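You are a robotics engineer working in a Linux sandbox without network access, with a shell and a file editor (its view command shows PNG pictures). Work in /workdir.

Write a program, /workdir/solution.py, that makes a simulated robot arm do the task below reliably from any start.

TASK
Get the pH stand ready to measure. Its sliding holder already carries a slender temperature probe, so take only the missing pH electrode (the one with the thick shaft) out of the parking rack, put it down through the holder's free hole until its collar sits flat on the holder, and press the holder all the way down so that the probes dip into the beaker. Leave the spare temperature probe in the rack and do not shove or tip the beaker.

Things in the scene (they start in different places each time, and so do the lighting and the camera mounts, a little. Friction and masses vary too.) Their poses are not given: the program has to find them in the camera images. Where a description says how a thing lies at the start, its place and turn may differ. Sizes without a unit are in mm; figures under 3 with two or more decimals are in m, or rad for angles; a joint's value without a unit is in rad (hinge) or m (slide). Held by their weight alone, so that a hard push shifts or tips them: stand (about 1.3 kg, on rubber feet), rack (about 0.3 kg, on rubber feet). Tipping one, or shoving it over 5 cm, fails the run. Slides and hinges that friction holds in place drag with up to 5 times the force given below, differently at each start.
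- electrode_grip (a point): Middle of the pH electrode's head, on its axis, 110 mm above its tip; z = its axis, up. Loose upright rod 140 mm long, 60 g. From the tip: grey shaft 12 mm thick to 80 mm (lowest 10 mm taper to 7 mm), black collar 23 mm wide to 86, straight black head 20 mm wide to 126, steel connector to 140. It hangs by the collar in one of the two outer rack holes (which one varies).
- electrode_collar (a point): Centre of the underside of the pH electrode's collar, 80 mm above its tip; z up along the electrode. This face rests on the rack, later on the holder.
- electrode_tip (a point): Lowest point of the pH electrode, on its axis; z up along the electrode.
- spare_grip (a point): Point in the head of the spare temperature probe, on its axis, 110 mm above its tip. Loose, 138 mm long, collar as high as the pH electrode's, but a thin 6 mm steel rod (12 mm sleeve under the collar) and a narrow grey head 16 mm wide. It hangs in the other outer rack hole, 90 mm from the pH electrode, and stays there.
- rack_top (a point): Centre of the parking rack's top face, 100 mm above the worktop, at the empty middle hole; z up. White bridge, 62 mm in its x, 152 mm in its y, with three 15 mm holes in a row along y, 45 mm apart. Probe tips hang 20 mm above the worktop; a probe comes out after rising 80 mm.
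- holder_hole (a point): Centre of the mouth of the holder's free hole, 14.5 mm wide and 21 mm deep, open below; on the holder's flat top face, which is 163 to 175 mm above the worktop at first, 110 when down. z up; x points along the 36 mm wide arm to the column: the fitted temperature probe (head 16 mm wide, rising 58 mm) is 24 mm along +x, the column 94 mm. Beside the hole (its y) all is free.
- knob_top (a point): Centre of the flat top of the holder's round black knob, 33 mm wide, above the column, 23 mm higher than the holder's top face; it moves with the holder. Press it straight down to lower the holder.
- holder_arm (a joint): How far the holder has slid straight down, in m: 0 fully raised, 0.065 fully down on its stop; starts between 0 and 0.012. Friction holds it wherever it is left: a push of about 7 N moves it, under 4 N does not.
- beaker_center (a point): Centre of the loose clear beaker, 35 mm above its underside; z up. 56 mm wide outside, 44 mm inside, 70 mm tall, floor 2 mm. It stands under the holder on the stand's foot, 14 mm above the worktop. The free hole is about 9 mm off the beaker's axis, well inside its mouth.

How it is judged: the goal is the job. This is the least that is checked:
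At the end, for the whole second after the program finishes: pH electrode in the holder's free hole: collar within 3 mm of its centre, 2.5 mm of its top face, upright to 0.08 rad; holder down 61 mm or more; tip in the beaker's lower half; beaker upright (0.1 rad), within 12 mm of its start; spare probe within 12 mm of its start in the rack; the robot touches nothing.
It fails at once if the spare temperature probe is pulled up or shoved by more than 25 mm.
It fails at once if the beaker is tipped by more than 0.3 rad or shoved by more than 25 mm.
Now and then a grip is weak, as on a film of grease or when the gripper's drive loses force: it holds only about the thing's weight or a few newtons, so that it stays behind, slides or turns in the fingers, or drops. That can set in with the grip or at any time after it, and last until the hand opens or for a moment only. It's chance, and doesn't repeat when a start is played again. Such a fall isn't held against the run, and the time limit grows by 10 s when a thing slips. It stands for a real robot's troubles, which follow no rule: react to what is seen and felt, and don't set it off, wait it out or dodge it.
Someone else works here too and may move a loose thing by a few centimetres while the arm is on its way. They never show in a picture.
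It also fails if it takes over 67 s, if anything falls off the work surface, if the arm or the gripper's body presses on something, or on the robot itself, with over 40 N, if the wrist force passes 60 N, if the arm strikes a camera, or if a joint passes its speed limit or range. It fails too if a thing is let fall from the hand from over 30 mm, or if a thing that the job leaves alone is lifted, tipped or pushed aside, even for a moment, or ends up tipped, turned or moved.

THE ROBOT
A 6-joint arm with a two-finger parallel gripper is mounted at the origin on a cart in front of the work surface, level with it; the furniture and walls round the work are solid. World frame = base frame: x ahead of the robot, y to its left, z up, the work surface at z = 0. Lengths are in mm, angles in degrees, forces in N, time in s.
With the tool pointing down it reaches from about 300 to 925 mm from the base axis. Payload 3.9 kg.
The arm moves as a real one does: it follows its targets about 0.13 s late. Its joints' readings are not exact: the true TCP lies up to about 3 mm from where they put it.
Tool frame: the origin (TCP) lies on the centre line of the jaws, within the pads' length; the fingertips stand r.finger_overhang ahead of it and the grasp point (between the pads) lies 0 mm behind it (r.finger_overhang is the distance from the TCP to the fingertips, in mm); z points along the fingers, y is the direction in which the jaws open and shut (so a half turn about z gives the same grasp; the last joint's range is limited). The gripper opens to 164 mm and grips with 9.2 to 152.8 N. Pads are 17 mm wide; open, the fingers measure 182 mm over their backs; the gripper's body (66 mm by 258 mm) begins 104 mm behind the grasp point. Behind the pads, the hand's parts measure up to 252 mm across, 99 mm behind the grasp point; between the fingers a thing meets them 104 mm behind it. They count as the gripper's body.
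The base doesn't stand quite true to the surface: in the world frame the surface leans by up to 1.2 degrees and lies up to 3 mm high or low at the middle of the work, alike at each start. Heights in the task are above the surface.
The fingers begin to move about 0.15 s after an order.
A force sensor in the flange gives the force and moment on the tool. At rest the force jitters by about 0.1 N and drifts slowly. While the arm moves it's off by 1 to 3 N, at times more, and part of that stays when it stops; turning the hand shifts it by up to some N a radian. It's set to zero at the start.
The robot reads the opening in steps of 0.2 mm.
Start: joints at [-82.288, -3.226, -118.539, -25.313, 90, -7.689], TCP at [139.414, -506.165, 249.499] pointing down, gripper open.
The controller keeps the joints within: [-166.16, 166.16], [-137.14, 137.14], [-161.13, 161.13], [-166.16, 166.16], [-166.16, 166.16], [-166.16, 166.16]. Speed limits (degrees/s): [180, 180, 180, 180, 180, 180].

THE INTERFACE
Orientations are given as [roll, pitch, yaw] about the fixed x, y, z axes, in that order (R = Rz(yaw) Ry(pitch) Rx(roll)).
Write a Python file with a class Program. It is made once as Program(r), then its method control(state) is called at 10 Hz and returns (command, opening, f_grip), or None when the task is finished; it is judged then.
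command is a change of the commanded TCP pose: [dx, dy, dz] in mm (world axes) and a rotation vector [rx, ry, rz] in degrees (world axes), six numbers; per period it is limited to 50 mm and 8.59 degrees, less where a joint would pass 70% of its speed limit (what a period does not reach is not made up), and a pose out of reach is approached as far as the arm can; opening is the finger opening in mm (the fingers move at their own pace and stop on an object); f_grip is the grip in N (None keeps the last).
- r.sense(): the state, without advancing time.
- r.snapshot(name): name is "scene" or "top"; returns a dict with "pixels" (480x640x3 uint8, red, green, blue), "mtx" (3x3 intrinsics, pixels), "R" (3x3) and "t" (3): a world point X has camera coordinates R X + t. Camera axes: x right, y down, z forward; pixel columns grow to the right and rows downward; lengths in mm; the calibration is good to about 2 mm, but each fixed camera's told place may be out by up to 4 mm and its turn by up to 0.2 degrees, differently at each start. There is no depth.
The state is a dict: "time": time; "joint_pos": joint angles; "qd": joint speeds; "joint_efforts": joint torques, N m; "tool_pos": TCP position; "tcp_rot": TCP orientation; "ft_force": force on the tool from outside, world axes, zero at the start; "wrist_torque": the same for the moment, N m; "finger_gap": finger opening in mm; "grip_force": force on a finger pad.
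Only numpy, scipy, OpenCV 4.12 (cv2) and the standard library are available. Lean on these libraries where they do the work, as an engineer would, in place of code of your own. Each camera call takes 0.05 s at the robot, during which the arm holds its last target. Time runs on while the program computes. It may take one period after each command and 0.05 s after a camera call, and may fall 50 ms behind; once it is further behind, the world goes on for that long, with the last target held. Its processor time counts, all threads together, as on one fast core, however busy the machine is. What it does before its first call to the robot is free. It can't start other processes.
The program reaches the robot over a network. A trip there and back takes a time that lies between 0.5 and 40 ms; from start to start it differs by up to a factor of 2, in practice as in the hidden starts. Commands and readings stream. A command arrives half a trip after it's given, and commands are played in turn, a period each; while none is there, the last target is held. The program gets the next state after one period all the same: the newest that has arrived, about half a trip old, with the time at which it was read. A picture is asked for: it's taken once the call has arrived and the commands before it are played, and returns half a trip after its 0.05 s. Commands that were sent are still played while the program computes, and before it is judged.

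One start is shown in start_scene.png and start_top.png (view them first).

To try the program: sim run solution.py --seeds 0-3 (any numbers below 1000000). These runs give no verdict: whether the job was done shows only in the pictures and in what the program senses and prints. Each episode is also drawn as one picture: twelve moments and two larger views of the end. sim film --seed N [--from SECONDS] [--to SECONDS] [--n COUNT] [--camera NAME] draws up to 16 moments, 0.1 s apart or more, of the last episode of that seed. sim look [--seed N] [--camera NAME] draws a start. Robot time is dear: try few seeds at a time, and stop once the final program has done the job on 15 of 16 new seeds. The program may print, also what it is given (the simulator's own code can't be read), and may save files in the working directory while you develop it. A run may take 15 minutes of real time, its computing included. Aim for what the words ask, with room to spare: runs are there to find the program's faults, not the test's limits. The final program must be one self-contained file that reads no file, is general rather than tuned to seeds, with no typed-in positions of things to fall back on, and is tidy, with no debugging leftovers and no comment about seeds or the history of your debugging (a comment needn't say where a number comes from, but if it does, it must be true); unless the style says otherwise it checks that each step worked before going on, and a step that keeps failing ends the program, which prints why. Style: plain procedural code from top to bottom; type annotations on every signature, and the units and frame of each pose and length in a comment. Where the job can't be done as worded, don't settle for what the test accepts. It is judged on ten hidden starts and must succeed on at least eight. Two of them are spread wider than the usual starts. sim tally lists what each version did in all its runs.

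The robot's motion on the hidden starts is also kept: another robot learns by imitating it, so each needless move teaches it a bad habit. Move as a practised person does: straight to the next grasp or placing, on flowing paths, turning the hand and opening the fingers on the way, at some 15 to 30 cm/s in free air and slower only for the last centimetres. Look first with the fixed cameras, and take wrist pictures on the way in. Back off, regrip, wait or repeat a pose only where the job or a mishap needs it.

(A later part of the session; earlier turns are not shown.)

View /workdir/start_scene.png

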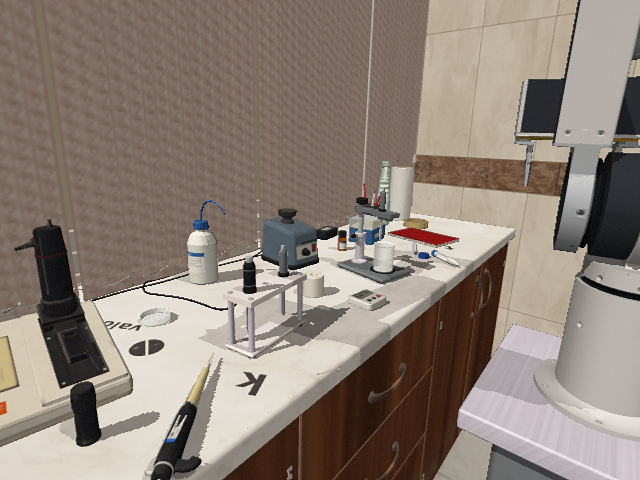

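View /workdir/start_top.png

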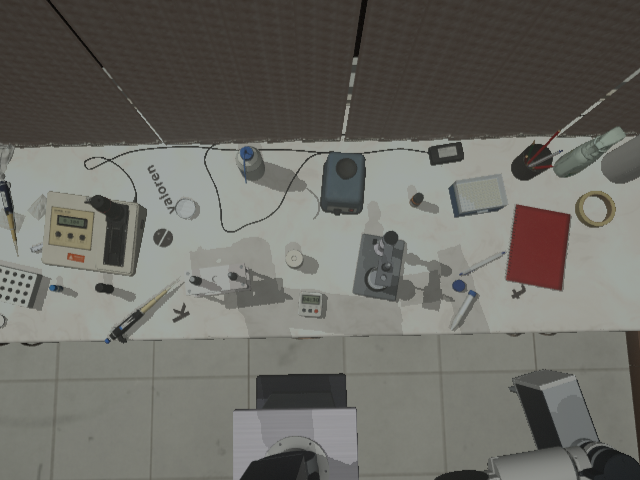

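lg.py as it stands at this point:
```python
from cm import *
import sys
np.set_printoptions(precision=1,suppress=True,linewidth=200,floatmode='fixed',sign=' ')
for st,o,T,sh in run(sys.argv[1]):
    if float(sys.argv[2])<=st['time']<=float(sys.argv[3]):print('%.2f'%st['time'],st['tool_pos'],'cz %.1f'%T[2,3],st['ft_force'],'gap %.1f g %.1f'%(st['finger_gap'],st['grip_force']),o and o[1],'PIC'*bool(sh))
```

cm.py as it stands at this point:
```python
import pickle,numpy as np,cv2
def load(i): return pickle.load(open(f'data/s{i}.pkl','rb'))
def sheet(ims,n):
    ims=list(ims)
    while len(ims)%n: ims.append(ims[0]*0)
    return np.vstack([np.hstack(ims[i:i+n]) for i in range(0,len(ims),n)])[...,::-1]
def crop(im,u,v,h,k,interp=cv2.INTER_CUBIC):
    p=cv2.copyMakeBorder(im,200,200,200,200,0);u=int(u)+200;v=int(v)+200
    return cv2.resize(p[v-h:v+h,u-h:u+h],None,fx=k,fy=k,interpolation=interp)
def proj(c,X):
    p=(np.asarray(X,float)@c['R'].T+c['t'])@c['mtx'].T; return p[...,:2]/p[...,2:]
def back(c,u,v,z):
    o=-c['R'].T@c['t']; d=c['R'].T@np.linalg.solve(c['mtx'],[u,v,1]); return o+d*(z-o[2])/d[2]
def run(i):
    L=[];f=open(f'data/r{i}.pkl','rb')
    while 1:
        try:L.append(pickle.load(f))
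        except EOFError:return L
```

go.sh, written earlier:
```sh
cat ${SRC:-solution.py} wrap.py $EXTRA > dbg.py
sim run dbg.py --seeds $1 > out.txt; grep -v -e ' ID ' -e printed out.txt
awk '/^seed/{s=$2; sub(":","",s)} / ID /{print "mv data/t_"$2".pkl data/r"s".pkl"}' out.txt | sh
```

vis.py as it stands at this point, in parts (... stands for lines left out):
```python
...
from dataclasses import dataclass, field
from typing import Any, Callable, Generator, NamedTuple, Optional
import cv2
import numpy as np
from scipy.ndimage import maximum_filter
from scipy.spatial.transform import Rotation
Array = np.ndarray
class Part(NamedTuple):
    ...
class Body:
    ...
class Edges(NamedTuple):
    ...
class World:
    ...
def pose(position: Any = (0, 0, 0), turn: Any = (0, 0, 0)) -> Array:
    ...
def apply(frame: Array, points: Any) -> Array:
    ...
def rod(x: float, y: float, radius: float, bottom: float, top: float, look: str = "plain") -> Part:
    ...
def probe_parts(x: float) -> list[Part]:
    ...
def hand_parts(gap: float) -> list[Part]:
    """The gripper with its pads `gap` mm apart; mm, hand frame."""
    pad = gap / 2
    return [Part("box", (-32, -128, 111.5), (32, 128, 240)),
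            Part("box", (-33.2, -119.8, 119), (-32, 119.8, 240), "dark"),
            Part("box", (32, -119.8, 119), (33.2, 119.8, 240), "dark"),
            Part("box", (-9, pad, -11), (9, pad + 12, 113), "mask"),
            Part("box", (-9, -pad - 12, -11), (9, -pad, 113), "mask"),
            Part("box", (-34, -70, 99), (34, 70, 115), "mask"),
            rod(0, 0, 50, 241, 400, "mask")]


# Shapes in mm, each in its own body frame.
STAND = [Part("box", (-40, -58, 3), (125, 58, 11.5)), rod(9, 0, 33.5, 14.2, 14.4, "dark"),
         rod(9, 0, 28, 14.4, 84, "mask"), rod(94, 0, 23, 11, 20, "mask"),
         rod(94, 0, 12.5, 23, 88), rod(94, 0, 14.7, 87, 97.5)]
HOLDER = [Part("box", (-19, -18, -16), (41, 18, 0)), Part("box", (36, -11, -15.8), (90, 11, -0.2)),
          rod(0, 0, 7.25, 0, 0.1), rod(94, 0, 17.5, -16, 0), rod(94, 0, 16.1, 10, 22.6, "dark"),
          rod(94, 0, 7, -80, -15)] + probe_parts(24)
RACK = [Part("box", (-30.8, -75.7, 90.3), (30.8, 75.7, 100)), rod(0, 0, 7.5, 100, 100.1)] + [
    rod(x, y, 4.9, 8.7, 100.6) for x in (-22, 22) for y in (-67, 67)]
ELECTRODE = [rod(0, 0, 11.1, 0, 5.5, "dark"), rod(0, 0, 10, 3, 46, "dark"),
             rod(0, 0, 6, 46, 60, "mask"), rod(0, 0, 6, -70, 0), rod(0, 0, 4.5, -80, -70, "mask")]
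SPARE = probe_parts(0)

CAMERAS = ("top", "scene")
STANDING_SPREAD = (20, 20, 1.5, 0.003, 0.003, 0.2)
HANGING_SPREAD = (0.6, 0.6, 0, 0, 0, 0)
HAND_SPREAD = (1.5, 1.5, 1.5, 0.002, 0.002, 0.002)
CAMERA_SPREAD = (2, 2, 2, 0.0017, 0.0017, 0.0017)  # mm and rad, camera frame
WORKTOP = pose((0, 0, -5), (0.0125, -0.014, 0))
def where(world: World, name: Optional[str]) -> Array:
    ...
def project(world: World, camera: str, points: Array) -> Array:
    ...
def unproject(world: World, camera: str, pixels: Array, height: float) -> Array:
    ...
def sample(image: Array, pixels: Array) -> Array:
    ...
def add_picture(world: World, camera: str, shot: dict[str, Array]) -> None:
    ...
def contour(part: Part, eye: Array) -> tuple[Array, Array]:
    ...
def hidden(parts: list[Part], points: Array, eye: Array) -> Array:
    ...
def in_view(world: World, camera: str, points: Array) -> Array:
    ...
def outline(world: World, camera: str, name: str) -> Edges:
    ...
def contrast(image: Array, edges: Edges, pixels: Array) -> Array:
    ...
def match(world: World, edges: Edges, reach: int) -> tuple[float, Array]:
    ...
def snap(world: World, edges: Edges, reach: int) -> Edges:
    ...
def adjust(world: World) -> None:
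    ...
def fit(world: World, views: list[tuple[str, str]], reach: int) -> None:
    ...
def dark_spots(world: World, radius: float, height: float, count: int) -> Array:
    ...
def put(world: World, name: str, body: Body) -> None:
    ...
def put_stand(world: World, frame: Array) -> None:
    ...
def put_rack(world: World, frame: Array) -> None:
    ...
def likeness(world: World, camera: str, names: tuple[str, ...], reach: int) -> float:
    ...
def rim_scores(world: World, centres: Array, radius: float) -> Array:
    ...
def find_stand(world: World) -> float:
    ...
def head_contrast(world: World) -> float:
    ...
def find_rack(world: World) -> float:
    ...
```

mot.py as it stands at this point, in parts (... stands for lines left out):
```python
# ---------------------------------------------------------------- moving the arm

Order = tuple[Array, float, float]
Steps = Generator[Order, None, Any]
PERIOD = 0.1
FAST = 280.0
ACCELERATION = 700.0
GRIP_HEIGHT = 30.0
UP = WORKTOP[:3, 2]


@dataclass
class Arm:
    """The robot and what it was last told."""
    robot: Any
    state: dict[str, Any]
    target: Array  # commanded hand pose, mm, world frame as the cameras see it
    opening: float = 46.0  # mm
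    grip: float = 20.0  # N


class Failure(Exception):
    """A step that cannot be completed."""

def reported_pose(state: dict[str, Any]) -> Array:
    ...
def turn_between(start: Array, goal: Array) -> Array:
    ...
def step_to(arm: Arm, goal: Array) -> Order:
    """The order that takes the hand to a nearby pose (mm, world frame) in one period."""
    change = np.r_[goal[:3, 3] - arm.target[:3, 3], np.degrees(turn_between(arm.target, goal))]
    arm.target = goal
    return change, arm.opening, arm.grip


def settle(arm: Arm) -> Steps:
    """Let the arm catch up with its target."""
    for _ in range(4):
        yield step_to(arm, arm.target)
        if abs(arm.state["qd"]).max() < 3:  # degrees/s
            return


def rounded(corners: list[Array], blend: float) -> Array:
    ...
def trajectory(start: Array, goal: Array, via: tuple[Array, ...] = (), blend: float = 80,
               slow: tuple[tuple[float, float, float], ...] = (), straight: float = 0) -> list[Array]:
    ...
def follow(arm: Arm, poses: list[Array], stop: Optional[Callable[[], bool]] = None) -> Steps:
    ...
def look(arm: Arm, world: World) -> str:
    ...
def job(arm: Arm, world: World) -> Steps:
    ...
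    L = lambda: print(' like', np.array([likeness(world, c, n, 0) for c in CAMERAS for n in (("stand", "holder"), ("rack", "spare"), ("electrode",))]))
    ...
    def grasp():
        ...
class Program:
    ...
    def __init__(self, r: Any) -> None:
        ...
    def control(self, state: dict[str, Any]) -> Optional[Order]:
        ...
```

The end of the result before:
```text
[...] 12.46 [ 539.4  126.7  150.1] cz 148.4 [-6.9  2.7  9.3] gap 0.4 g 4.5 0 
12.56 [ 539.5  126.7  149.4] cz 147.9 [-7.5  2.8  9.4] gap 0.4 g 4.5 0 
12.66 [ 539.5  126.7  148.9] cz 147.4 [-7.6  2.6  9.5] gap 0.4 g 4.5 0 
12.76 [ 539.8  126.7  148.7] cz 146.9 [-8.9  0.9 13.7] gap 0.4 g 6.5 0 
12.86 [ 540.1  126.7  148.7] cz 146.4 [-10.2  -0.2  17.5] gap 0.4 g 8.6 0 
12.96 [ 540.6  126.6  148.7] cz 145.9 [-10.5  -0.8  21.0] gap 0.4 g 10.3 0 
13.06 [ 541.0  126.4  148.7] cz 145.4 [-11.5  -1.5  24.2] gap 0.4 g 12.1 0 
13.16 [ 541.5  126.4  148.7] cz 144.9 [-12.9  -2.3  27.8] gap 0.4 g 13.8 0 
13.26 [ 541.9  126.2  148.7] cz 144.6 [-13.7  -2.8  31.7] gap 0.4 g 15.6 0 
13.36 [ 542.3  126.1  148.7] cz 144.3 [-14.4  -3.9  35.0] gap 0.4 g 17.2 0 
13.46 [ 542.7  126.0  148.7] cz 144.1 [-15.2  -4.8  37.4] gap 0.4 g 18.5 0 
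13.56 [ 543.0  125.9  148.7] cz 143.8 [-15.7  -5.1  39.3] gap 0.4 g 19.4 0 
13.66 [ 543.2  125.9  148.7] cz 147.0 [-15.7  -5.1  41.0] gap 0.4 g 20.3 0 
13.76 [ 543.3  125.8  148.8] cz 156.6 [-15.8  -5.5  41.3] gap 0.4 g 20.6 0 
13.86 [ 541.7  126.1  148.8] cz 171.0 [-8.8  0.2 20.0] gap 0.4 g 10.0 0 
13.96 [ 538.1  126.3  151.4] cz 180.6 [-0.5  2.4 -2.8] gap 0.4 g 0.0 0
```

```bash
cd /workdir; export OMP_NUM_THREADS=1; python3 - <<'E'
s=open('vis.py').read()
s=s.replace('rod(0, 0, 6, -70, 0), rod(0, 0, 4.5, -80, -70, "mask")]','rod(0, 0, 6, -71, 0), rod(0, 0, 4.5, -79.5, -70)]')
open('vis.py','w').write(s)
s=open('mot.py').read()
s=s.replace('GRIP_HEIGHT = 30.0\n','').replace('''    opening: float = 46.0''','''    error: Array = field(default_factory=pose)  # takes the hand's reported pose to its seen one, mm
    opening: float = 46.0''').replace('''    for _ in range(4):
        yield step_to(arm, arm.target)
        if abs(arm.state["qd"]).max() < 3:  # degrees/s
            return
''','''    for _ in range(periods):
        yield step_to(arm, arm.target)
''').replace('def settle(arm: Arm)','def settle(arm: Arm, periods: int)').replace('Let the arm catch up with its target.','Let the arm and the fingers catch up with their orders.')
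a=s.index('def look(');b=s.index('class Program')
s=s[:a]+'''def give_way(push: Array) -> Array:
    """Sideways step (mm, world axes) that relieves a force on the hand (N, world axes)."""
    side = push - UP * (push @ UP)
    size = np.linalg.norm(side) + 1e-9
    return side / size * np.clip(0.06 * (size - 1.5), 0, 0.6)


# ---------------------------------------------------------------- the steps of the job

def look(arm: Arm, world: World) -> Steps:
    """Take both pictures and correct the hand's pose by them; returns the hand's body name."""
    yield from settle(arm, 2)
    top, arm.state, scene = arm.robot.snapshot("top"), arm.robot.sense(), arm.robot.snapshot("scene")
    add_picture(world, "top", top)
    add_picture(world, "scene", scene)
    earlier = [name for name in world.bodies if name.startswith("hand")]
    for name in earlier:
        world.bodies[name].parts = []  # its edges still pin the cameras down, but it hides nothing
    hand, reported = f"hand {len(earlier)}", reported_pose(arm.state)
    put(world, hand, Body(reported, HAND_SPREAD, hand_parts(arm.state["finger_gap"])))
    fit(world, [(camera, hand) for camera in CAMERAS], 4)
    error = where(world, hand) @ np.linalg.inv(reported)
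    arm.target, arm.error = error @ np.linalg.inv(arm.error) @ arm.target, error
    print(' look', arm.state['time'], 'lag', (where(world, hand) - arm.target)[:3, 3], world.bodies[hand].shift * [1, 1, 1, 1e3, 1e3, 1e3])  #DBG
    if np.linalg.norm((where(world, hand) - arm.target)[:3, 3]) > 6:  # the arm could not get there
        arm.target = where(world, hand)
    return hand


def has_moved(world: World, names: tuple[str, ...]) -> bool:
    """Whether the newest scene picture shows some bodies away from their estimated place."""
    here = likeness(world, "scene", names, 0)
    print('  moved?', names, round(here, 2), round(likeness(world, "scene", names, 4), 2))  #DBG
    return here < 0.45 or likeness(world, "scene", names, 4) > here + 0.03


def stand_back(arm: Arm, world: World) -> Steps:
    """After a mishap, clear the top camera's view and look again; returns the hand's body name."""
    here = arm.target[:3, 3]
    goal = pose(np.r_[330 * here[:2] / np.linalg.norm(here[:2]), max(here[2], 290)])  # mm, world frame
    yield from follow(arm, trajectory(arm.target, goal, (np.r_[here[:2], goal[2, 3]],), 50, straight=60))
    return (yield from look(arm, world))


def approach(arm: Arm, world: World, hover: Array) -> Steps:
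    """Fly to `hover` (mm, world frame), over the stand if it is in the way and round the base."""
    start, end = arm.target[:3, 3], hover[:3, 3] + 45 * UP
    line = np.linspace(start, end, 40)  # mm, world frame
    tall = apply(where(world, "holder"), (55, 0, 58))  # above the holder's arm, mm, world frame
    via = [line[20], end]
    if np.linalg.norm((line - tall)[:, :2], axis=1).min() < 100:
        via = [np.r_[point[:2], tall[2] + 40] for point in (line[12], end)]
    via[0][:2] *= max(1.0, 360 / np.linalg.norm(line[:, :2], axis=1).min())
    yield from follow(arm, trajectory(arm.target, hover, tuple(via), 120))


def grasp_pose(world: World) -> Array:
    """Hand pose (mm, world frame) on the hanging electrode's head, jaws already square to the holder."""
    electrode, grasp = where(world, "electrode"), where(world, "holder")
    # Near the stand the grip is higher, so that the gripper's body clears the fitted probe.
    height = 26 if np.linalg.norm((apply(grasp, (24, 0, 0)) - electrode[:3, 3])[:2]) > 150 else 35
    grasp[:3, 3] = apply(electrode, (0, 0, height))
    return grasp


def close_on(arm: Arm, grasp: Array) -> Steps:
    """Move in to `grasp` (mm, world frame) and grip; lets go and backs out unless the 20 mm head is felt."""
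    hover, rest = arm.target, arm.state["ft_force"]
    if (yield from follow(arm, trajectory(hover, grasp),
                          lambda: np.linalg.norm(arm.state["ft_force"] - rest) > 8)):
        arm.opening = 0
        yield from follow(arm, [grasp] * 8, lambda: arm.state["grip_force"] > arm.grip / 2)
        if 18 < arm.state["finger_gap"] < 24:
            return True
        arm.opening = OPEN
        yield from settle(arm, 3)
    yield from follow(arm, trajectory(arm.target, hover))
    return False


def take_from_rack(arm: Arm, world: World) -> Steps:
    """Grip the electrode in the rack; returns its pose in the hand frame (mm), or None on a miss."""
    yield from approach(arm, world, pose(60 * UP) @ grasp_pose(world))
    yield from look(arm, world)
    if has_moved(world, RACK_BODIES):
        print("The rack has been moved.")
        return None
    if not (yield from close_on(arm, grasp_pose(world))):
        print("The grip missed the electrode's head.")
        return None
    return np.linalg.inv(arm.target) @ where(world, "electrode")


def carry(arm: Arm, world: World, held: Array) -> Steps:
    """Lift the electrode (pose `held`: mm, hand frame) and bring it over the hole from the free side.

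    Returns False if the fingers feel it slip on the way."""
    holder, here, gap = where(world, "holder"), arm.target[:3, 3], arm.state["finger_gap"]
    hover = holder @ pose((0, 0, SHAFT + 30)) @ np.linalg.inv(held)  # mm, world frame
    sideways = np.clip((here - hover[:3, 3]) @ holder[:3, 1] / 2, -60, 60)  # mm, holder frame
    via = (here + UP * max((hover[:3, 3] - here) @ UP, 0), hover[:3, 3] + holder[:3, :3] @ (-5, sideways, 0))
    return (yield from follow(arm, trajectory(arm.target, hover, via, straight=90),
                              lambda: arm.state["finger_gap"] < gap - 3))


def measure_held(world: World, hand: str, held: Array) -> Array:
    """The electrode's pose in the hand (mm, hand frame), allowing for a slide or turn away from `held`."""
    put(world, "electrode", Body(held, HELD_SPREAD, ELECTRODE, hand))
    edges, frame = outline(world, "scene", "electrode"), where(world, hand)
    slips = np.mgrid[-30:9:1.5, -0.3:0.31:0.02].reshape(2, -1).T  # slide in mm, turn in rad
    turns = Rotation.from_euler("y", slips[:, 1]).as_matrix()
    points = (apply(held, edges.points) + slips[:, :1, None] * held[:3, 2]) @ turns.transpose(0, 2, 1)
    strength = contrast(world.images["scene"], edges, project(world, "scene", apply(frame, points)).transpose(1, 0, 2))
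    scores = np.average(strength / (strength + 0.06), axis=0, weights=1 + edges.dark)
    slide, turn = slips[np.argmax(scores - np.minimum(abs(slips) * (0.002, 1.5), (0.015, 0.08)).sum(1))]
    put(world, "electrode", Body(pose(turn=(0, turn, 0)) @ held @ pose((0, 0, slide)), HELD_SPREAD, ELECTRODE, hand))
    fit(world, [("scene", "electrode")], 0)
    print('  held', slide, round(turn, 2), scores.max().round(2), world.bodies['electrode'].shift * [1, 1, 1, 1e3, 1e3, 1e3])  #DBG
    return np.linalg.inv(where(world, hand)) @ where(world, "electrode")


def insert(arm: Arm, seat: Array) -> Steps:
    """Lower the hand to `seat` (mm, world frame) by feel; backs out and returns False if the tip is blocked."""
    hover, rest, gap = arm.target, arm.state["ft_force"], arm.state["finger_gap"]
    slow = ((SHAFT + 5, SHAFT - 6, 30), (SHAFT, 0, 160), (3, 0, 12))
    drift = np.zeros(3)  # mm, world axes
    for goal in trajectory(hover, pose(-1 * UP) @ seat, (seat[:3, 3] + (SHAFT + 16) * UP,), 10, slow):
        yield step_to(arm, pose(drift) @ goal)
        push = arm.state["ft_force"] - rest
        height = (apply(arm.error, arm.state["tool_pos"]) - seat[:3, 3]) @ UP  # of the collar, mm
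        drift += give_way(push)
        if push @ UP > 5 or arm.state["finger_gap"] > gap + 2:
            if height < SHAFT / 2:  # the shaft is through, so this is the collar
                return True
            yield from follow(arm, trajectory(arm.target, hover))
            return False
    return True


def place(arm: Arm, world: World, held: Array) -> Steps:
    """Seat the electrode (pose `held`: mm, hand frame) in the holder; returns False if it is lost."""
    misses = 0
    for _ in range(8):
        if not (yield from carry(arm, world, held)):
            yield from settle(arm, 2)
            if arm.state["finger_gap"] < EMPTY:
                return False
            held = held @ pose((0, 0, -30))  # the fingers have caught the connector
            continue
        hand = yield from look(arm, world)
        if arm.state["finger_gap"] < EMPTY:
            return False
        held = measure_held(world, hand, held)
        if misses:
            fit(world, [("scene", "holder")], 4)  # a miss may have pushed it down
        if has_moved(world, STAND_BODIES):
            print("The stand has been moved.")
            yield from stand_back(arm, world)
            find_stand(world)
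            continue
        aim = where(world, "holder") @ pose(RETRY_AIMS[misses % len(RETRY_AIMS)])
        if (yield from insert(arm, aim @ np.linalg.inv(held))):
            return True
        print("The tip missed the hole.")
        misses += 1
    raise Failure("the electrode does not go into the holder's hole")


def press_holder(arm: Arm, world: World) -> Steps:
    """Let go, hop over the probes, push the knob to its stop with shut fingers and lift off."""
    overhang = arm.robot.finger_overhang  # mm
    holder, here = where(world, "holder"), arm.target[:3, 3]
    knob = holder @ pose((94, 0, 23 + overhang))  # hand pose at first touch, mm, world frame
    bottom = apply(where(world, "stand"), (94, 0, HOLDER_DOWN + 23 + overhang))  # mm, world frame
    clear = apply(holder, (94, 0, 84 + overhang))  # above the probes, mm, world frame
    arm.opening = 38
    yield from settle(arm, 2)
    via = (here + UP * max((clear - here) @ UP, 0), clear)
    rest = None
    for goal in trajectory(arm.target, pose(-20 * UP) @ knob, via, 28, ((24, 0, 50),), straight=50):
        if np.linalg.norm((goal - knob)[:2, 3]) < 80:
            arm.opening = 0
        yield step_to(arm, goal)
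        rest = arm.state["ft_force"]
        if arm.opening == 0 and (goal - knob)[:3, 3] @ UP < 0:
            break
    drag = []
    for _ in range(60):
        push = arm.state["ft_force"] - rest
        height = (apply(arm.error, arm.state["tool_pos"]) - bottom) @ UP  # mm
        drag.append(push @ UP)
        if push @ UP > 46 or (height < 4 and push @ UP > np.median(drag[-12:]) + 5) or height < -5:
            break
        speed = np.clip(3.0 * (height - 3), 5, 70)  # mm/s
        yield step_to(arm, pose(give_way(push) - speed * PERIOD * UP) @ arm.target)
    print('  press', round(height, 1), push, np.median(drag[-12:]).round(1))  #DBG
    yield from follow(arm, trajectory(arm.target, pose(35 * UP) @ arm.target))
    return height


def job(arm: Arm, world: World) -> Steps:
    for camera in CAMERAS:
        add_picture(world, camera, arm.robot.snapshot(camera))
    for _ in range(4):
        print(' found', round(find_stand(world), 2), round(find_rack(world), 2), np.array(world.dbg))
        held = yield from take_from_rack(arm, world)
        if held is not None and (yield from place(arm, world, held)):
            break
        print('LOST', arm.state['time'])
        arm.opening = OPEN
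        yield from stand_back(arm, world)
        if held is not None: return
    yield from press_holder(arm, world)
    arm.robot.snapshot("scene")


'''+s[b:]
s=s.replace('UP = WORKTOP','''OPEN = 46.0
EMPTY = 5.0
SHAFT = 80.0
HOLDER_DOWN = 110.0
RETRY_AIMS = ((0, 0, 0), (0, 0, 0), (0, 3.5, 0), (0, -3.5, 0), (-3.5, 0, 0), (3.5, 0, 0))
RACK_BODIES = ("rack", "electrode", "spare")
STAND_BODIES = ("stand", "holder")
HELD_SPREAD = (0.7, 0.1, 1.5, 0.001, 0.006, 0)
UP = WORKTOP''')
open('mot.py','w').write(s)
E
SRC="vis.py mot.py" sh go.sh 3-10 | grep -v drawn;  python3 lg.py 4 8 99
```

```text
seed 3: ran (14.34 s, 0.59 s of it while the program computed)
  peaks (forces smoothed over 0.04 s; joint_speed as a share of its limit): {'wrist_N': 33.48, 'joint_speed': 0.37}
     found 0.68 0.71 [0.61 1.21]
     look 4.1333 lag [-0.12 -0.44  1.13] [-0.12 -0.14  1.01 -2.49  1.33  3.83]
      moved? ('rack', 'electrode', 'spare') 0.64 0.64
     look 8.0083 lag [1.4  0.13 1.47] [ 0.23  1.17  0.82  0.01 -0.08  1.38]
      held -1.5 0.0 0.72 [-0.11 -0.    0.38 -0.04  4.34  0.  ]
      moved? ('stand', 'holder') 0.63 0.63
      press 1.4 [-9.6   4.98 29.04] 10.2
seed 4: ran (15.32 s, 0.56 s of it while the program computed)
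  peaks (forces smoothed over 0.04 s; joint_speed as a share of its limit): {'wrist_N': 23.43, 'joint_speed': 0.4}
     found 0.71 0.54 [0.75 0.48]
     look 2.7833 lag [ 0.06 -0.39  1.13] [-1.31  0.32  0.59 -1.24  1.4   2.63]
      moved? ('rack', 'electrode', 'spare') 0.65 0.65
     look 7.425 lag [-0.76 -0.12 -0.06] [ 0.45  0.85  0.18  1.25 -0.34  1.18]
      held -1.5 0.0 0.6 [-0.55 -0.03  0.28 -0.07  0.72 -0.  ]
      moved? ('stand', 'holder') 0.55 0.55
      press 0.9 [-8.57  0.41 20.47] 10.9
seed 5: ran (14.59 s, 0.59 s of it while the program computed)
  peaks (forces smoothed over 0.04 s; joint_speed as a share of its limit): {'wrist_N': 22.36, 'joint_speed': 0.24}
     found 0.67 0.64 [1.17 1.35]
     look 4.4167 lag [-0.08 -0.25  1.28] [ 0.29 -0.17  0.76 -1.89  0.88  0.61]
      moved? ('rack', 'electrode', 'spare') 0.71 0.71
     look 8.375 lag [0.28 0.33 1.17] [ 0.04  1.11  0.03 -0.74  2.02  2.98]
      held -1.5 0.0 0.55 [-0.4  -0.01  1.09  0.03 -1.09 -0.  ]
      moved? ('stand', 'holder') 0.63 0.63
      press 0.4 [-5.69  0.94 16.69] 10.7
seed 6: ran (15.5 s, 0.57 s of it while the program computed)
  peaks (forces smoothed over 0.04 s; joint_speed as a share of its limit): {'wrist_N': 28.36, 'joint_speed': 0.6}
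     found 0.65 0.57 [0.13 0.55]
     look 2.8167 lag [ 0.09 -0.53  1.13] [ 0.73  0.57  1.13 -0.29  0.93  2.49]
      moved? ('rack', 'electrode', 'spare') 0.69 0.69
     look 7.675 lag [ 0.24 -6.72  0.2 ] [-0.12  1.16  1.05  1.06 -3.71  3.63]
      held 0.0 0.0 0.61 [ 0.08  0.   -0.01  0.03 -3.07 -0.  ]
      moved? ('stand', 'holder') 0.6 0.6
      press 0.7 [-9.4  -3.   25.58] 9.6
seed 7: ran (14.14 s, 0.59 s of it while the program computed)
  peaks (forces smoothed over 0.04 s; joint_speed as a share of its limit): {'wrist_N': 21.94, 'joint_speed': 0.29}
     found 0.68 0.6 [1.13 0.41]
     look 3.9167 lag [-0.03 -0.43  1.14] [-1.13 -0.31  0.73 -1.47  0.55  2.32]
      moved? ('rack', 'electrode', 'spare') 0.63 0.63
     look 7.85 lag [1.14 0.23 1.04] [-1.02  0.81 -0.26 -0.57  1.13  1.83]
      held 0.0 0.0 0.39 [-0.49 -0.01 -0.47  0.01 -0.58 -0.  ]
      moved? ('stand', 'holder') 0.6 0.6
      press 0.8 [-5.11  2.97 18.06] 10.9
seed 8: ran (13.27 s, 0.56 s of it while the program computed)
  peaks (forces smoothed over 0.04 s; joint_speed as a share of its limit): {'wrist_N': 22.34, 'joint_speed': 0.33}
     found 0.7 0.62 [0.37 0.61]
     look 3.3 lag [ 0.03 -0.52  1.18] [ 0.03  0.36  0.78 -1.15  1.69  2.07]
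      moved? ('rack', 'electrode', 'spare') 0.66 0.66
     look 6.85 lag [-0.7  -0.72 -0.14] [ 0.17 -0.14  0.24 -0.25  2.93  4.39]
      held 0.0 0.0 0.65 [-0.18 -0.    0.24  0.   -0.96 -0.  ]
      moved? ('stand', 'holder') 0.57 0.57
      press 0.2 [-6.91 -1.59 18.45] 11.0
seed 9: ran (18.42 s, 0.56 s of it while the program computed)
  peaks (forces smoothed over 0.04 s; joint_speed as a share of its limit): {'wrist_N': 4.72, 'joint_speed': 0.55}
     found 0.68 0.62 [0.47 1.49]
     look 3.975 lag [-0.08 -0.42  1.14] [-0.03 -0.14  1.32 -1.59  1.69  5.03]
      moved? ('rack', 'electrode', 'spare') 0.61 0.61
     look 8.825 lag [ 73.8  213.52   1.16] [ 0.5  -0.66  0.68  1.4  -0.76  2.83]
      held 0.0 0.0 0.54 [-0.58 -0.01 -0.48  0.01 -0.66 -0.  ]
      moved? ('stand', 'holder') 0.68 0.68
      press -5.5 [ 0.09 -0.53  0.59] 0.4
seed 10: ran (15.21 s, 0.56 s of it while the program computed)
  peaks (forces smoothed over 0.04 s; joint_speed as a share of its limit): {'wrist_N': 22.46, 'joint_speed': 0.41}
     found 0.63 0.67 [0.43 0.45]
     look 3.2167 lag [ 0.05 -0.72  1.22] [-0.87  0.65  0.94 -0.89  1.73  0.74]
      moved? ('rack', 'electrode', 'spare') 0.62 0.62
     look 7.775 lag [-0.16 -0.76  0.44] [0.09 0.62 0.59 0.46 0.59 1.58]
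      held 0.0 0.0 0.48 [-0.07 -0.   -0.25  0.02 -0.05 -0.  ]
      moved? ('stand', 'holder') 0.54 0.54
      press 0.2 [-5.99  0.24 15.92] 9.9
8 run
8.03 [ 590.7  122.0  290.2] cz 279.3 [ 4.5  6.7 -0.9] gap 19.5 g 20.0 0 
8.12 [ 590.6  122.3  284.0] cz 276.3 [ 4.6  6.0 -0.9] gap 19.5 g 20.0 0 
8.22 [ 590.8  122.4  280.5] cz 273.3 [ 5.0  7.1 -0.1] gap 19.5 g 20.0 0 
8.32 [ 590.9  122.4  277.5] cz 266.8 [ 4.3  6.9  0.1] gap 19.5 g 20.0 0 
8.43 [ 591.0  122.4  274.4] cz 253.5 [ 4.0  6.7  0.4] gap 19.5 g 20.0 0 
8.53 [ 591.3  122.5  269.2] cz 237.7 [ 4.4  6.3  0.9] gap 19.5 g 20.0 0 
8.62 [ 591.6  122.6  258.9] cz 221.8 [ 4.9  6.0  0.9] gap 19.5 g 20.0 0 
8.72 [ 591.7  122.8  244.6] cz 208.7 [ 5.3  6.7  0.4] gap 19.5 g 20.0 0 
8.82 [ 591.9  123.0  229.2] cz 202.5 [ 5.7  6.5 -0.4] gap 19.5 g 20.0 0 
8.93 [ 592.0  123.1  215.3] cz 201.1 [ 6.3  6.9 -0.7] gap 19.5 g 20.0 0 
9.03 [ 592.0  123.2  206.3] cz 199.9 [ 7.2  6.9 -0.7] gap 19.5 g 20.0 0 
9.12 [ 592.1  123.3  202.4] cz 199.1 [ 7.3  6.4  0.9] gap 19.5 g 20.0 0 
9.22 [ 592.2  123.3  200.8] cz 199.1 [ 7.4  6.2  1.4] gap 19.5 g 20.0 38 
9.32 [ 592.2  123.4  199.7] cz 199.1 [ 6.9  6.1  1.0] gap 19.5 g 20.0 38 
9.43 [ 592.4  123.3  199.5] cz 202.4 [ 4.7  6.7  1.5] gap 20.6 g 0.0 38 
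9.53 [ 591.9  123.4  198.8] cz 212.3 [ 5.3  6.1  1.6] gap 32.1 g 0.0 38 
9.62 [ 590.8  123.3  199.2] cz 228.8 [ 4.7  6.1 -1.5] gap 37.3 g 0.0 38 
9.72 [ 590.9  123.3  206.7] cz 250.4 [ 4.4  6.5 -2.1] gap 38.0 g 0.0 38 
9.82 [ 591.1  123.3  220.4] cz 263.9 [ 4.3  5.8 -1.5] gap 38.0 g 0.0 38 
9.93 [ 592.4  123.2  239.0] cz 267.5 [ 3.4  7.0  0.6] gap 38.0 g 0.0 0 
10.03 [ 598.4  121.2  255.5] cz 268.0 [ 4.0  6.3  1.2] gap 38.0 g 0.0 0 
10.12 [ 607.0  118.0  264.7] cz 268.1 [ 4.9  6.6  1.9] gap 36.9 g 0.0 0 
10.22 [ 614.9  115.0  267.5] cz 268.1 [ 5.8  6.8  0.5] gap 25.4 g 0.0 0 
10.32 [ 621.8  112.4  268.0] cz 268.2 [ 5.7  5.8 -0.7] gap 10.8 g 0.0 0 
10.43 [ 627.9  110.2  268.0] cz 268.2 [ 5.9  5.8 -0.5] gap 1.5 g 0.0 0 
10.53 [ 633.5  108.3  268.1] cz 268.3 [ 6.0  5.2 -0.9] gap 0.4 g 0.0 0 
10.62 [ 638.7  106.5  268.2] cz 268.3 [ 6.6  4.0 -0.3] gap 0.4 g 0.0 0 
10.72 [ 643.7  104.8  268.3] cz 268.2 [ 6.2  4.0 -0.6] gap 0.4 g 0.0 0 
10.82 [ 648.5  103.1  268.3] cz 267.7 [ 7.2  3.4 -0.6] gap 0.4 g 0.0 0 
10.93 [ 653.1  101.5  268.3] cz 266.6 [ 7.4  3.5 -0.6] gap 0.4 g 0.0 0 
11.03 [ 657.6  100.0  267.9] cz 264.7 [ 7.4  3.1  0.7] gap 0.4 g 0.0 0 
11.12 [ 661.9   98.5  267.0] cz 261.9 [ 7.0  2.3  1.0] gap 0.4 g 0.0 0 
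11.22 [ 665.7   97.1  265.2] cz 258.3 [ 6.9  1.9  0.7] gap 0.4 g 0.0 0 
11.32 [ 669.5   95.7  262.9] cz 253.9 [ 7.2  1.1 -0.4] gap 0.4 g 0.0 0 
11.43 [ 672.8   94.7  259.6] cz 249.0 [ 7.3  0.9  0.6] gap 0.4 g 0.0 0 
11.53 [ 675.6   93.9  255.9] cz 243.7 [ 6.7  0.3 -1.3] gap 0.4 g 0.0 0 
11.62 [ 678.1   93.4  252.3] cz 238.0 [ 6.9 -0.4  0.1] gap 0.4 g 0.0 0 
11.72 [ 679.1   93.2  247.2] cz 231.8 [ 6.9 -0.1  0.3] gap 0.4 g 0.0 0 
11.82 [ 679.6   93.1  241.7] cz 224.9 [ 5.9 -0.8  0.7] gap 0.4 g 0.0 0 
11.93 [ 679.9   93.1  235.7] cz 216.7 [ 4.9 -1.5  1.6] gap 0.4 g 0.0 0 
12.03 [ 680.0   93.2  229.1] cz 210.0 [ 5.2 -1.5  0.9] gap 0.4 g 0.0 0 
12.12 [ 680.2   93.2  221.6] cz 205.2 [ 4.3 -1.0  0.2] gap 0.4 g 0.0 0 
12.22 [ 680.2   93.1  214.4] cz 198.2 [ 4.1 -1.5 -0.6] gap 0.4 g 0.0 0 
12.32 [ 680.3   93.1  208.6] cz 191.2 [ 3.9 -1.0  1.6] gap 0.4 g 0.0 0 
12.43 [ 681.2   93.0  203.7] cz 184.2 [-2.4 -2.2 10.4] gap 0.4 g 5.0 0 
12.53 [ 681.2   93.0  196.9] cz 177.2 [-2.0 -1.5 10.3] gap 0.4 g 5.0 0 
12.62 [ 681.2   93.1  189.9] cz 170.2 [-2.3 -0.4 11.0] gap 0.4 g 5.0 0 
12.72 [ 681.0   93.2  182.8] cz 163.2 [-2.0  0.0 10.4] gap 0.4 g 5.0 0 
12.82 [ 681.0   93.3  175.9] cz 156.2 [-0.7 -0.8 10.3] gap 0.4 g 5.0 0 
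12.93 [ 681.0   93.4  169.1] cz 151.0 [-0.4 -1.3 10.9] gap 0.4 g 5.0 0 
13.03 [ 681.1   93.5  162.3] cz 147.8 [ 1.2 -1.3 10.1] gap 0.4 g 5.0 0 
13.12 [ 681.1   93.6  156.5] cz 146.4 [ 2.8 -1.3  9.3] gap 0.4 g 4.8 0 
13.22 [ 681.1   93.7  152.5] cz 145.9 [ 3.3 -1.6  9.1] gap 0.4 g 4.7 0 
13.32 [ 681.1   93.6  150.2] cz 145.4 [ 3.2 -0.9  9.8] gap 0.4 g 4.6 0 
13.43 [ 681.4   93.7  149.7] cz 148.2 [-4.5 -1.1 19.9] gap 0.4 g 9.8 0 
13.53 [ 681.5   93.8  149.6] cz 156.6 [-6.2 -1.9 21.8] gap 0.4 g 10.7 0 
13.62 [ 681.0   93.7  149.9] cz 169.2 [ 7.3 -1.4  5.5] gap 0.4 g 2.7 0 
13.72 [ 678.4   93.6  152.2] cz 177.6 [ 3.7 -1.6 -2.4] gap 0.4 g 0.0 0 
13.82 [ 678.7   93.6  162.5] cz 180.4 [ 4.2 -1.8 -0.2] gap 0.4 g 0.0 0 
13.93 [ 679.2   93.6  172.9] cz 180.4 [ 4.3 -1.6  1.0] gap 0.4 g 0.0 None PIC
```

```bash
cd /workdir; cat > t4.py <<'E'
from cm import *
np.set_printoptions(precision=1,suppress=True,linewidth=200,floatmode='fixed',sign=' ')
for i,a,b in((9,5,9.5),(6,4.5,7.7)):
  for st,o,T,sh in run(i):
    if a<st['time']<b:print('%.2f'%st['time'],st['tool_pos'],T[:3,3],st['joint_pos'],st['qd'],st['ft_force'],st['finger_gap'])
E
python3 t4.py
```

```text
5.04 [ 467.2  182.7  129.8] [ 467.1  183.1  130.4] [  12.9    5.7 -134.7  -51.3   90.7    0.5] [ 0.0  0.2 -0.2 -0.6  0.2  0.0] [-2.4  3.7  0.3] 34.503
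5.14 [ 467.3  182.8  129.8] [ 467.1  183.1  130.4] [  12.9    5.7 -134.7  -51.4   90.7    0.5] [-0.1  0.1 -0.0 -0.2  1.3  0.1] [-2.4  3.9  0.5] 20.180999999999997
5.24 [ 467.3  182.8  129.8] [ 467.0  183.0  133.8] [  12.9    5.7 -134.7  -51.4   90.7    0.5] [ 0.0 -0.0  0.0 -0.1  0.0 -0.0] [-2.4  3.8  1.0] 19.529999999999998
5.34 [ 467.3  182.8  129.8] [ 466.9  182.9  143.7] [  12.9    5.7 -134.7  -51.4   90.7    0.5] [-0.0 -0.0  0.0  0.2  0.1 -0.0] [-2.5  3.6  1.2] 19.529999999999998
5.44 [ 466.0  182.6  130.3] [ 466.7  182.7  160.2] [  12.9    5.5 -134.6  -50.9   90.7    0.5] [-0.1 -5.7  2.5 10.4  0.0  0.0] [-2.3  3.8 -2.9] 19.529999999999998
5.54 [ 465.9  182.5  137.1] [ 466.3  182.4  183.4] [  12.9    4.5 -134.1  -49.4   90.7    0.5] [ -0.0 -13.8   8.3  21.9  -0.0  -0.0] [-1.6  3.9 -2.4] 19.529999999999998
5.64 [ 465.9  182.6  150.0] [ 466.0  182.1  210.6] [  12.9    2.7 -133.0  -46.5   90.7    0.5] [  0.0 -21.3  14.2  35.6  -0.1   0.0] [-2.0  3.8 -3.1] 19.529999999999998
5.74 [ 465.9  182.5  169.3] [ 465.5  181.4  237.9] [  12.9    0.3 -131.2  -42.3   90.7    0.5] [  0.0 -26.4  21.0  47.3   0.0   0.0] [-1.8  3.2 -2.1] 19.529999999999998
5.84 [ 465.9  182.5  193.7] [ 464.2  176.2  264.5] [  12.9   -2.4 -128.9  -37.2   90.7    0.5] [  0.1 -27.1  26.6  53.2   0.1  -0.9] [-2.1  4.3 -2.3] 19.529999999999998
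5.94 [ 465.8  182.1  220.5] [ 461.4  162.3  287.5] [  12.9   -5.0 -126.1  -31.9   90.7    0.1] [ -1.6 -24.7  28.8  53.2   0.3  -8.5] [-2.3  4.9 -1.3] 19.529999999999998
6.04 [ 465.0  178.8  247.3] [ 457.2  139.9  302.0] [  12.5   -7.4 -123.2  -26.6   90.7   -1.6] [ -6.8 -23.5  27.2  50.5   0.5 -27.8] [-1.4  5.6 -0.9] 19.529999999999998
6.14 [ 463.0  169.2  272.0] [ 452.4  114.1  307.3] [  11.4   -9.8 -120.8  -21.9   90.8   -5.6] [-15.4 -23.5  20.2  43.4   0.6 -53.0] [-1.3  6.4 -0.2] 19.529999999999998
6.24 [ 459.7  151.6  290.9] [ 448.1   91.0  307.5] [   9.4  -12.1 -119.3  -18.1   90.8  -12.2] [-24.2 -22.3   8.7  30.9   0.4 -78.0] [-2.8  5.7  1.1] 19.529999999999998
6.34 [ 455.4  128.4  301.5] [ 444.4   70.3  307.2] [   6.7  -14.1 -119.0  -15.7   90.8  -21.0] [-28.9 -18.6  -0.2  18.5   0.1 -94.6] [-4.5  4.7 -2.1] 19.529999999999998
6.44 [ 451.7  104.7  306.4] [ 440.9   51.2  306.9] [   3.8  -15.8 -119.4  -14.4   90.9  -30.8] [-28.7 -14.6  -6.3   9.1   0.4 -99.1] [-3.9  3.6 -0.6] 19.529999999999998
6.54 [ 447.4   82.8  306.9] [ 437.6   33.2  306.6] [   1.0  -17.1 -120.0  -13.7   90.9  -40.7] [-26.9 -11.4  -6.7   5.6   0.4 -98.8] [-2.9  5.5 -1.2] 19.529999999999998
6.64 [ 443.7   62.7  306.8] [ 434.4   15.9  306.4] [  -1.6  -18.1 -120.7  -13.2   90.9  -50.5] [-25.4  -9.3  -5.6   4.3   0.4 -97.8] [-4.4  5.1 -0.9] 19.529999999999998
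6.74 [ 440.2   43.9  306.5] [431.4  -0.8 306.1] [  -4.1  -19.0 -121.2  -12.8   90.9  -60.3] [-24.3  -7.6  -4.7   3.6   0.2 -96.7] [-4.7  3.8 -1.3] 19.529999999999998
6.84 [ 436.9   26.2  306.2] [428.3 -17.3 305.9] [  -6.5  -19.6 -121.6  -12.5   91.0  -69.9] [-23.6  -6.2  -3.8   3.1   0.2 -96.0] [-4.9  4.0 -0.8] 19.529999999999998
6.94 [ 433.8    9.1  305.9] [425.4 -33.5 305.6] [  -8.8  -20.2 -121.9  -12.2   91.0  -79.5] [-23.1  -4.9  -2.9   2.6   0.1 -95.5] [-5.6  2.4 -0.6] 19.529999999999998
7.04 [430.8  -7.6 305.7] [422.4 -49.8 305.4] [ -11.1  -20.6 -122.2  -12.0   91.0  -89.0] [-22.7  -3.9  -2.3   2.2   0.0 -95.1] [-5.9  3.6 -1.1] 19.529999999999998
7.14 [427.8 -24.0 305.4] [419.4 -66.1 305.2] [ -13.3  -21.0 -122.4  -11.8   91.0  -98.5] [-22.6  -2.8  -1.7   1.7  -0.1 -94.9] [-5.8  2.9 -0.9] 19.529999999999998
7.24 [424.9 -40.3 305.2] [416.4 -82.8 304.9] [ -15.6  -21.2 -122.5  -11.7   91.0 -108.0] [-22.4  -1.8  -1.1   1.3  -0.1 -94.8] [-6.2  3.3 -1.6] 19.529999999999998
7.34 [421.9 -56.6 305.0] [413.2 -99.9 304.7] [ -17.8  -21.3 -122.6  -11.6   91.0 -117.5] [-22.6  -0.8  -0.5   0.7   0.1 -95.0] [-5.9  1.8 -0.6] 19.529999999999998
7.44 [418.9 -73.0 304.7] [ 410.0 -117.6  304.4] [ -20.1  -21.4 -122.6  -11.5   91.0 -127.0] [-22.8   0.0  -0.0   0.3  -0.1 -95.2] [-6.6  1.9 -1.1] 19.529999999999998
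7.54 [415.6 -89.7 304.6] [ 406.6 -136.4  304.1] [ -22.4  -21.4 -122.6  -11.5   91.0 -136.6] [-23.2   0.9  -0.1   0.0  -0.1 -95.6] [-6.8  1.5 -1.1] 19.529999999999998
7.64 [ 411.8 -106.7  303.4] [ 402.9 -156.5  303.8] [ -24.7  -21.2 -122.6  -11.5   91.0 -146.2] [-23.8   2.6   0.6  -0.1   0.0 -96.2] [-6.8  1.3 -1.2] 19.529999999999998
7.74 [ 408.6 -124.1  302.8] [ 398.8 -178.8  303.5] [ -27.0  -20.8 -122.5  -11.6   90.9 -155.6] [-16.3   5.3   2.8  -2.4  -3.5 -85.2] [-8.1 -2.6 -0.9] 19.529999999999998
7.84 [ 410.6 -132.7  302.6] [ 395.1 -204.6  303.1] [ -27.5  -20.0 -122.1  -12.0   90.3 -162.4] [  8.9  10.2   5.3  -5.3 -11.3 -47.1] [-8.3 -4.6 -1.5] 19.529999999999998
7.94 [ 419.2 -126.3  302.3] [ 393.2 -231.7  302.7] [ -25.2  -18.9 -121.5  -12.6   88.8 -165.1] [ 32.3  12.6   6.3  -6.8 -17.1 -13.4] [-7.2 -1.9 -1.1] 19.529999999999998
8.04 [ 430.3 -111.9  301.9] [ 393.5 -258.9  302.4] [ -21.6  -17.6 -120.8  -13.3   86.9 -165.8] [ 36.3  12.3   5.8  -7.0 -19.5  -3.4] [-5.4 -0.3 -0.9] 19.529999999999998
8.14 [440.6 -98.1 301.5] [ 396.2 -281.9  302.1] [ -18.2  -16.4 -120.3  -14.0   85.0 -165.9] [ 30.0  12.1   5.7  -6.9 -18.3   0.0] [-6.3  0.9 -0.4] 19.529999999999998
8.24 [449.8 -89.3 301.1] [ 399.6 -298.1  301.9] [ -15.7  -15.2 -119.7  -14.7   83.3 -165.9] [ 19.6  12.5   6.2  -6.6 -15.0  -0.0] [-5.1  1.2 -0.6] 19.529999999999998
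8.34 [458.2 -87.0 301.0] [ 402.2 -307.6  301.8] [ -14.3  -13.9 -119.0  -15.3   81.9 -165.9] [  8.6  12.6   7.2  -5.9 -11.1  -0.0] [-6.0  0.6 -0.5] 19.529999999999998
8.44 [465.5 -89.6 301.0] [ 403.3 -310.9  301.8] [ -13.9  -12.7 -118.3  -15.9   81.1 -165.9] [ 1.6 10.8  6.6 -4.3 -6.6  0.0] [-5.9 -0.5 -1.2] 19.529999999999998
8.54 [470.9 -93.3 300.9] [ 403.3 -310.9  301.8] [ -13.8  -11.8 -117.7  -16.2   80.6 -165.9] [-0.6  7.2  4.6 -2.6 -3.1 -0.0] [-6.4 -1.2 -0.2] 19.529999999999998
8.64 [473.8 -95.8 300.8] [ 403.3 -310.9  301.8] [ -13.9  -11.3 -117.4  -16.4   80.4 -165.9] [-0.9  3.3  2.3 -1.1 -1.3  0.0] [-6.0 -0.4 -0.5] 19.529999999999998
8.74 [474.8 -96.9 300.8] [473.9 -99.5 301.2] [ -14.0  -11.1 -117.3  -16.4   80.3 -165.9] [-0.4  0.7  0.6 -0.3 -0.3  0.0] [-6.2 -0.1 -0.5] 19.529999999999998
9.12 [475.1 -97.6 301.0] [ 470.8 -108.7  300.7] [ -14.0  -11.1 -117.2  -16.5   80.3 -165.9] [-0.3  0.1 -0.0 -0.1 -0.1  0.0] [-6.0 -0.3 -0.4] 19.529999999999998
9.22 [475.0 -98.6 301.1] [ 465.7 -124.2  299.7] [ -14.1  -11.1 -117.2  -16.5   80.2 -165.9] [-1.6 -0.0 -0.1 -0.4 -0.9 -0.0] [-6.0 -0.1 -0.1] 19.529999999999998
9.32 [ 474.4 -101.4  301.1] [ 458.5 -145.9  298.4] [ -14.4  -11.1 -117.3  -16.6   80.1 -165.9] [-3.5 -0.5 -1.8 -1.0 -1.9 -0.0] [-6.0  0.4 -1.2] 19.529999999999998
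9.43 [ 472.1 -105.8  299.9] [ 450.0 -171.4  296.8] [ -14.8  -11.2 -117.5  -16.7   79.8 -165.9] [-4.9 -1.0 -2.9 -1.3 -2.8  0.0] [-6.0 -0.7 -0.5] 19.529999999999998
4.58 [ 467.6 -323.0  163.2] [ 467.5 -323.0  235.7] [ -42.3    9.8 -121.1  -41.0   91.0  -50.9] [ -0.6 -23.4  18.9  42.0  -0.1  -0.1] [-6.8 -2.5 -1.8] 19.529999999999998
4.68 [ 467.6 -323.6  188.3] [ 466.6 -318.5  263.2] [ -42.3    7.4 -119.0  -36.4   91.0  -51.0] [ -0.5 -24.5  24.4  48.3   0.0  -0.0] [-7.3 -2.4 -1.5] 19.529999999999998
4.78 [ 467.4 -323.9  215.8] [ 464.7 -304.9  287.2] [ -42.3    5.0 -116.4  -31.5   91.0  -50.7] [  0.1 -22.7  26.8  49.3  -0.0   7.7] [-5.7 -2.9 -0.6] 19.529999999999998
4.88 [ 466.5 -322.2  243.5] [ 461.8 -281.9  302.6] [ -42.3    2.8 -113.7  -26.6   91.0  -49.1] [  2.5 -22.7  24.7  47.1   0.0  25.0] [-5.7 -3.3 -0.9] 19.529999999999998
4.98 [ 465.2 -313.9  269.5] [ 458.8 -255.6  308.4] [ -41.7    0.4 -111.6  -22.2   91.0  -45.5] [  8.4 -25.0  16.3  40.3  -0.0  47.5] [-5.8 -4.5 -0.5] 19.529999999999998
5.08 [ 463.0 -296.9  290.0] [ 456.1 -231.9  309.1] [ -40.6   -2.2 -110.7  -18.7   91.0  -39.5] [ 15.0 -26.4   2.6  28.3  -0.1  70.4] [-5.0 -3.7  0.8] 19.529999999999998
5.18 [ 460.9 -274.0  303.0] [ 453.6 -210.6  309.4] [ -38.8   -4.8 -111.0  -16.6   91.0  -31.5] [ 18.9 -24.8  -8.1  15.1  -0.1  86.8] [-6.2 -2.4  0.7] 19.529999999999998
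5.28 [ 458.1 -249.6  308.0] [ 451.4 -191.0  309.6] [ -36.9   -7.0 -112.1  -15.5   91.0  -22.5] [ 19.3 -20.7 -13.7   7.2   0.0  91.9] [-5.1  0.1 -0.3] 19.529999999999998
5.38 [ 455.4 -226.6  309.1] [ 449.3 -172.4  309.8] [ -35.0   -8.9 -113.5  -15.0   91.0  -13.2] [ 18.7 -17.6 -13.1   4.3  -0.0  92.7] [-3.7 -0.2 -1.1] 19.529999999999998
5.48 [ 453.0 -205.8  309.5] [ 447.3 -154.5  310.0] [ -33.1  -10.6 -114.8  -14.6   91.0   -4.0] [ 18.3 -15.4 -11.6   3.7  -0.1  92.4] [-3.0 -0.6 -0.3] 19.529999999999998
5.58 [ 450.8 -186.4  309.7] [ 445.3 -137.2  310.2] [ -31.3  -12.0 -115.8  -14.2   91.0    5.3] [ 17.8 -13.8 -10.0   3.4  -0.2  92.3] [-2.6 -0.4 -0.2] 19.529999999999998
5.68 [ 448.7 -167.9  309.9] [ 443.4 -120.2  310.4] [ -29.6  -13.3 -116.8  -13.9   91.0   14.5] [ 17.9 -12.4  -8.8   3.5  -0.1  92.3] [-3.1 -0.0 -0.1] 19.529999999999998
5.78 [ 446.7 -150.2  310.0] [ 441.5 -103.3  310.6] [ -27.8  -14.5 -117.6  -13.5   91.0   23.7] [ 18.0 -11.4  -7.7   3.4  -0.1  92.4] [-3.4 -0.3 -0.2] 19.529999999999998
5.88 [ 444.7 -132.9  310.3] [439.5 -86.5 310.7] [ -26.0  -15.6 -118.3  -13.2   90.9   33.0] [ 18.2 -10.4  -6.9   3.5  -0.1  92.7] [-0.9  0.3 -1.0] 19.529999999999998
5.98 [ 442.8 -115.9  310.4] [437.6 -69.6 310.9] [ -24.1  -16.6 -119.0  -12.8   90.9   42.3] [18.7 -9.5 -6.1  3.3 -0.1 93.0] [-1.0  0.4 -0.6] 19.529999999999998
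6.08 [440.9 -99.0 310.6] [435.7 -52.3 311.1] [ -22.2  -17.5 -119.5  -12.5   90.9   51.6] [19.2 -8.8 -5.4  3.2 -0.1 93.6] [-0.8 -0.8  1.3] 19.529999999999998
6.18 [439.0 -82.1 310.8] [433.6 -34.6 311.3] [ -20.2  -18.4 -120.0  -12.2   90.9   61.0] [20.0 -8.0 -4.6  2.9 -0.3 94.4] [-0.4 -0.8 -0.4] 19.529999999999998
6.28 [437.0 -65.0 311.0] [431.6 -16.2 311.5] [ -18.2  -19.1 -120.5  -11.9   90.9   70.5] [20.9 -7.2 -4.1  2.8 -0.0 95.2] [ 0.8 -0.9  0.8] 19.529999999999998
6.38 [435.1 -47.6 311.2] [ 429.4    3.2  311.8] [ -16.1  -19.8 -120.9  -11.6   90.9   80.1] [22.0 -6.4 -3.6  2.5 -0.1 96.3] [ 1.0 -1.1 -0.0] 19.529999999999998
6.48 [433.1 -29.5 311.4] [ 427.0   24.1  312.0] [ -13.8  -20.4 -121.2  -11.4   90.9   89.8] [23.4 -5.5 -3.0  2.1 -0.2 97.7] [ 1.8 -1.4 -1.3] 19.529999999999998
6.58 [431.0 -10.7 311.6] [ 424.4   47.1  312.2] [ -11.4  -20.9 -121.5  -11.2   90.9   99.7] [25.1 -4.4 -2.4  1.8 -0.3 99.5] [ 2.0 -3.2 -0.9] 19.529999999999998
6.68 [ 428.8    9.3  311.8] [ 421.4   73.6  312.5] [  -8.8  -21.3 -121.7  -11.1   90.8  109.7] [ 27.6  -3.1  -1.6   1.1  -0.3 101.9] [ 3.0 -3.4 -0.9] 19.529999999999998
6.78 [ 426.4   31.1  312.1] [ 418.5  101.4  312.8] [  -5.8  -21.5 -121.8  -11.0   90.8  120.1] [ 31.0  -1.6  -0.8   0.4  -0.4 105.2] [ 2.8 -3.4  0.3] 19.529999999999998
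6.88 [ 423.7   55.6  312.3] [ 415.8  129.3  313.1] [  -2.5  -21.6 -121.8  -11.0   90.8  130.8] [ 35.0  -0.0  -0.1  -0.0  -0.2 107.1] [ 3.2 -5.3 -1.2] 19.529999999999998
6.98 [ 419.8   82.3  311.6] [ 413.6  153.6  313.4] [   1.1  -21.4 -121.8  -11.0   90.7  141.2] [37.3  3.4  1.5 -1.7 -0.4 99.8] [ 2.8 -5.0 -0.7] 19.529999999999998
7.08 [ 417.0  109.6  311.9] [ 412.2  171.0  313.5] [   4.9  -20.9 -121.5  -11.3   90.7  150.5] [37.0  6.5  3.8 -3.0 -0.2 84.2] [ 2.0 -4.7 -0.2] 19.529999999999998
7.18 [ 414.5  135.5  312.2] [ 411.5  181.4  313.6] [   8.4  -20.2 -121.0  -11.6   90.7  157.7] [32.4  8.0  4.8 -3.5 -0.0 61.4] [ 3.5 -4.1 -0.8] 19.529999999999998
7.28 [ 412.4  156.7  312.3] [ 411.2  185.0  313.7] [  11.2  -19.4 -120.6  -12.0   90.7  162.6] [23.1  7.3  4.4 -3.0  0.1 36.5] [ 2.8 -3.6 -0.4] 19.529999999999998
7.38 [ 411.5  169.5  312.5] [ 411.2  185.0  313.7] [  12.9  -18.8 -120.2  -12.2   90.7  165.0] [11.1  4.5  2.8 -1.6  0.1 14.4] [ 2.8 -4.0 -0.5] 19.529999999999998
7.48 [ 411.6  175.3  312.7] [ 411.2  185.0  313.7] [  13.6  -18.5 -120.0  -12.3   90.7  165.8] [ 3.7  2.1  1.3 -1.0  0.6  3.8] [ 2.8 -5.6 -0.7] 19.529999999999998
7.58 [ 411.8  177.2  312.8] [ 412.3  178.5  311.0] [  13.8  -18.3 -119.9  -12.4   90.7  166.0] [ 1.0  0.6  0.5 -0.3  0.2  1.0] [ 2.7 -6.0 -0.7] 19.529999999999998
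```

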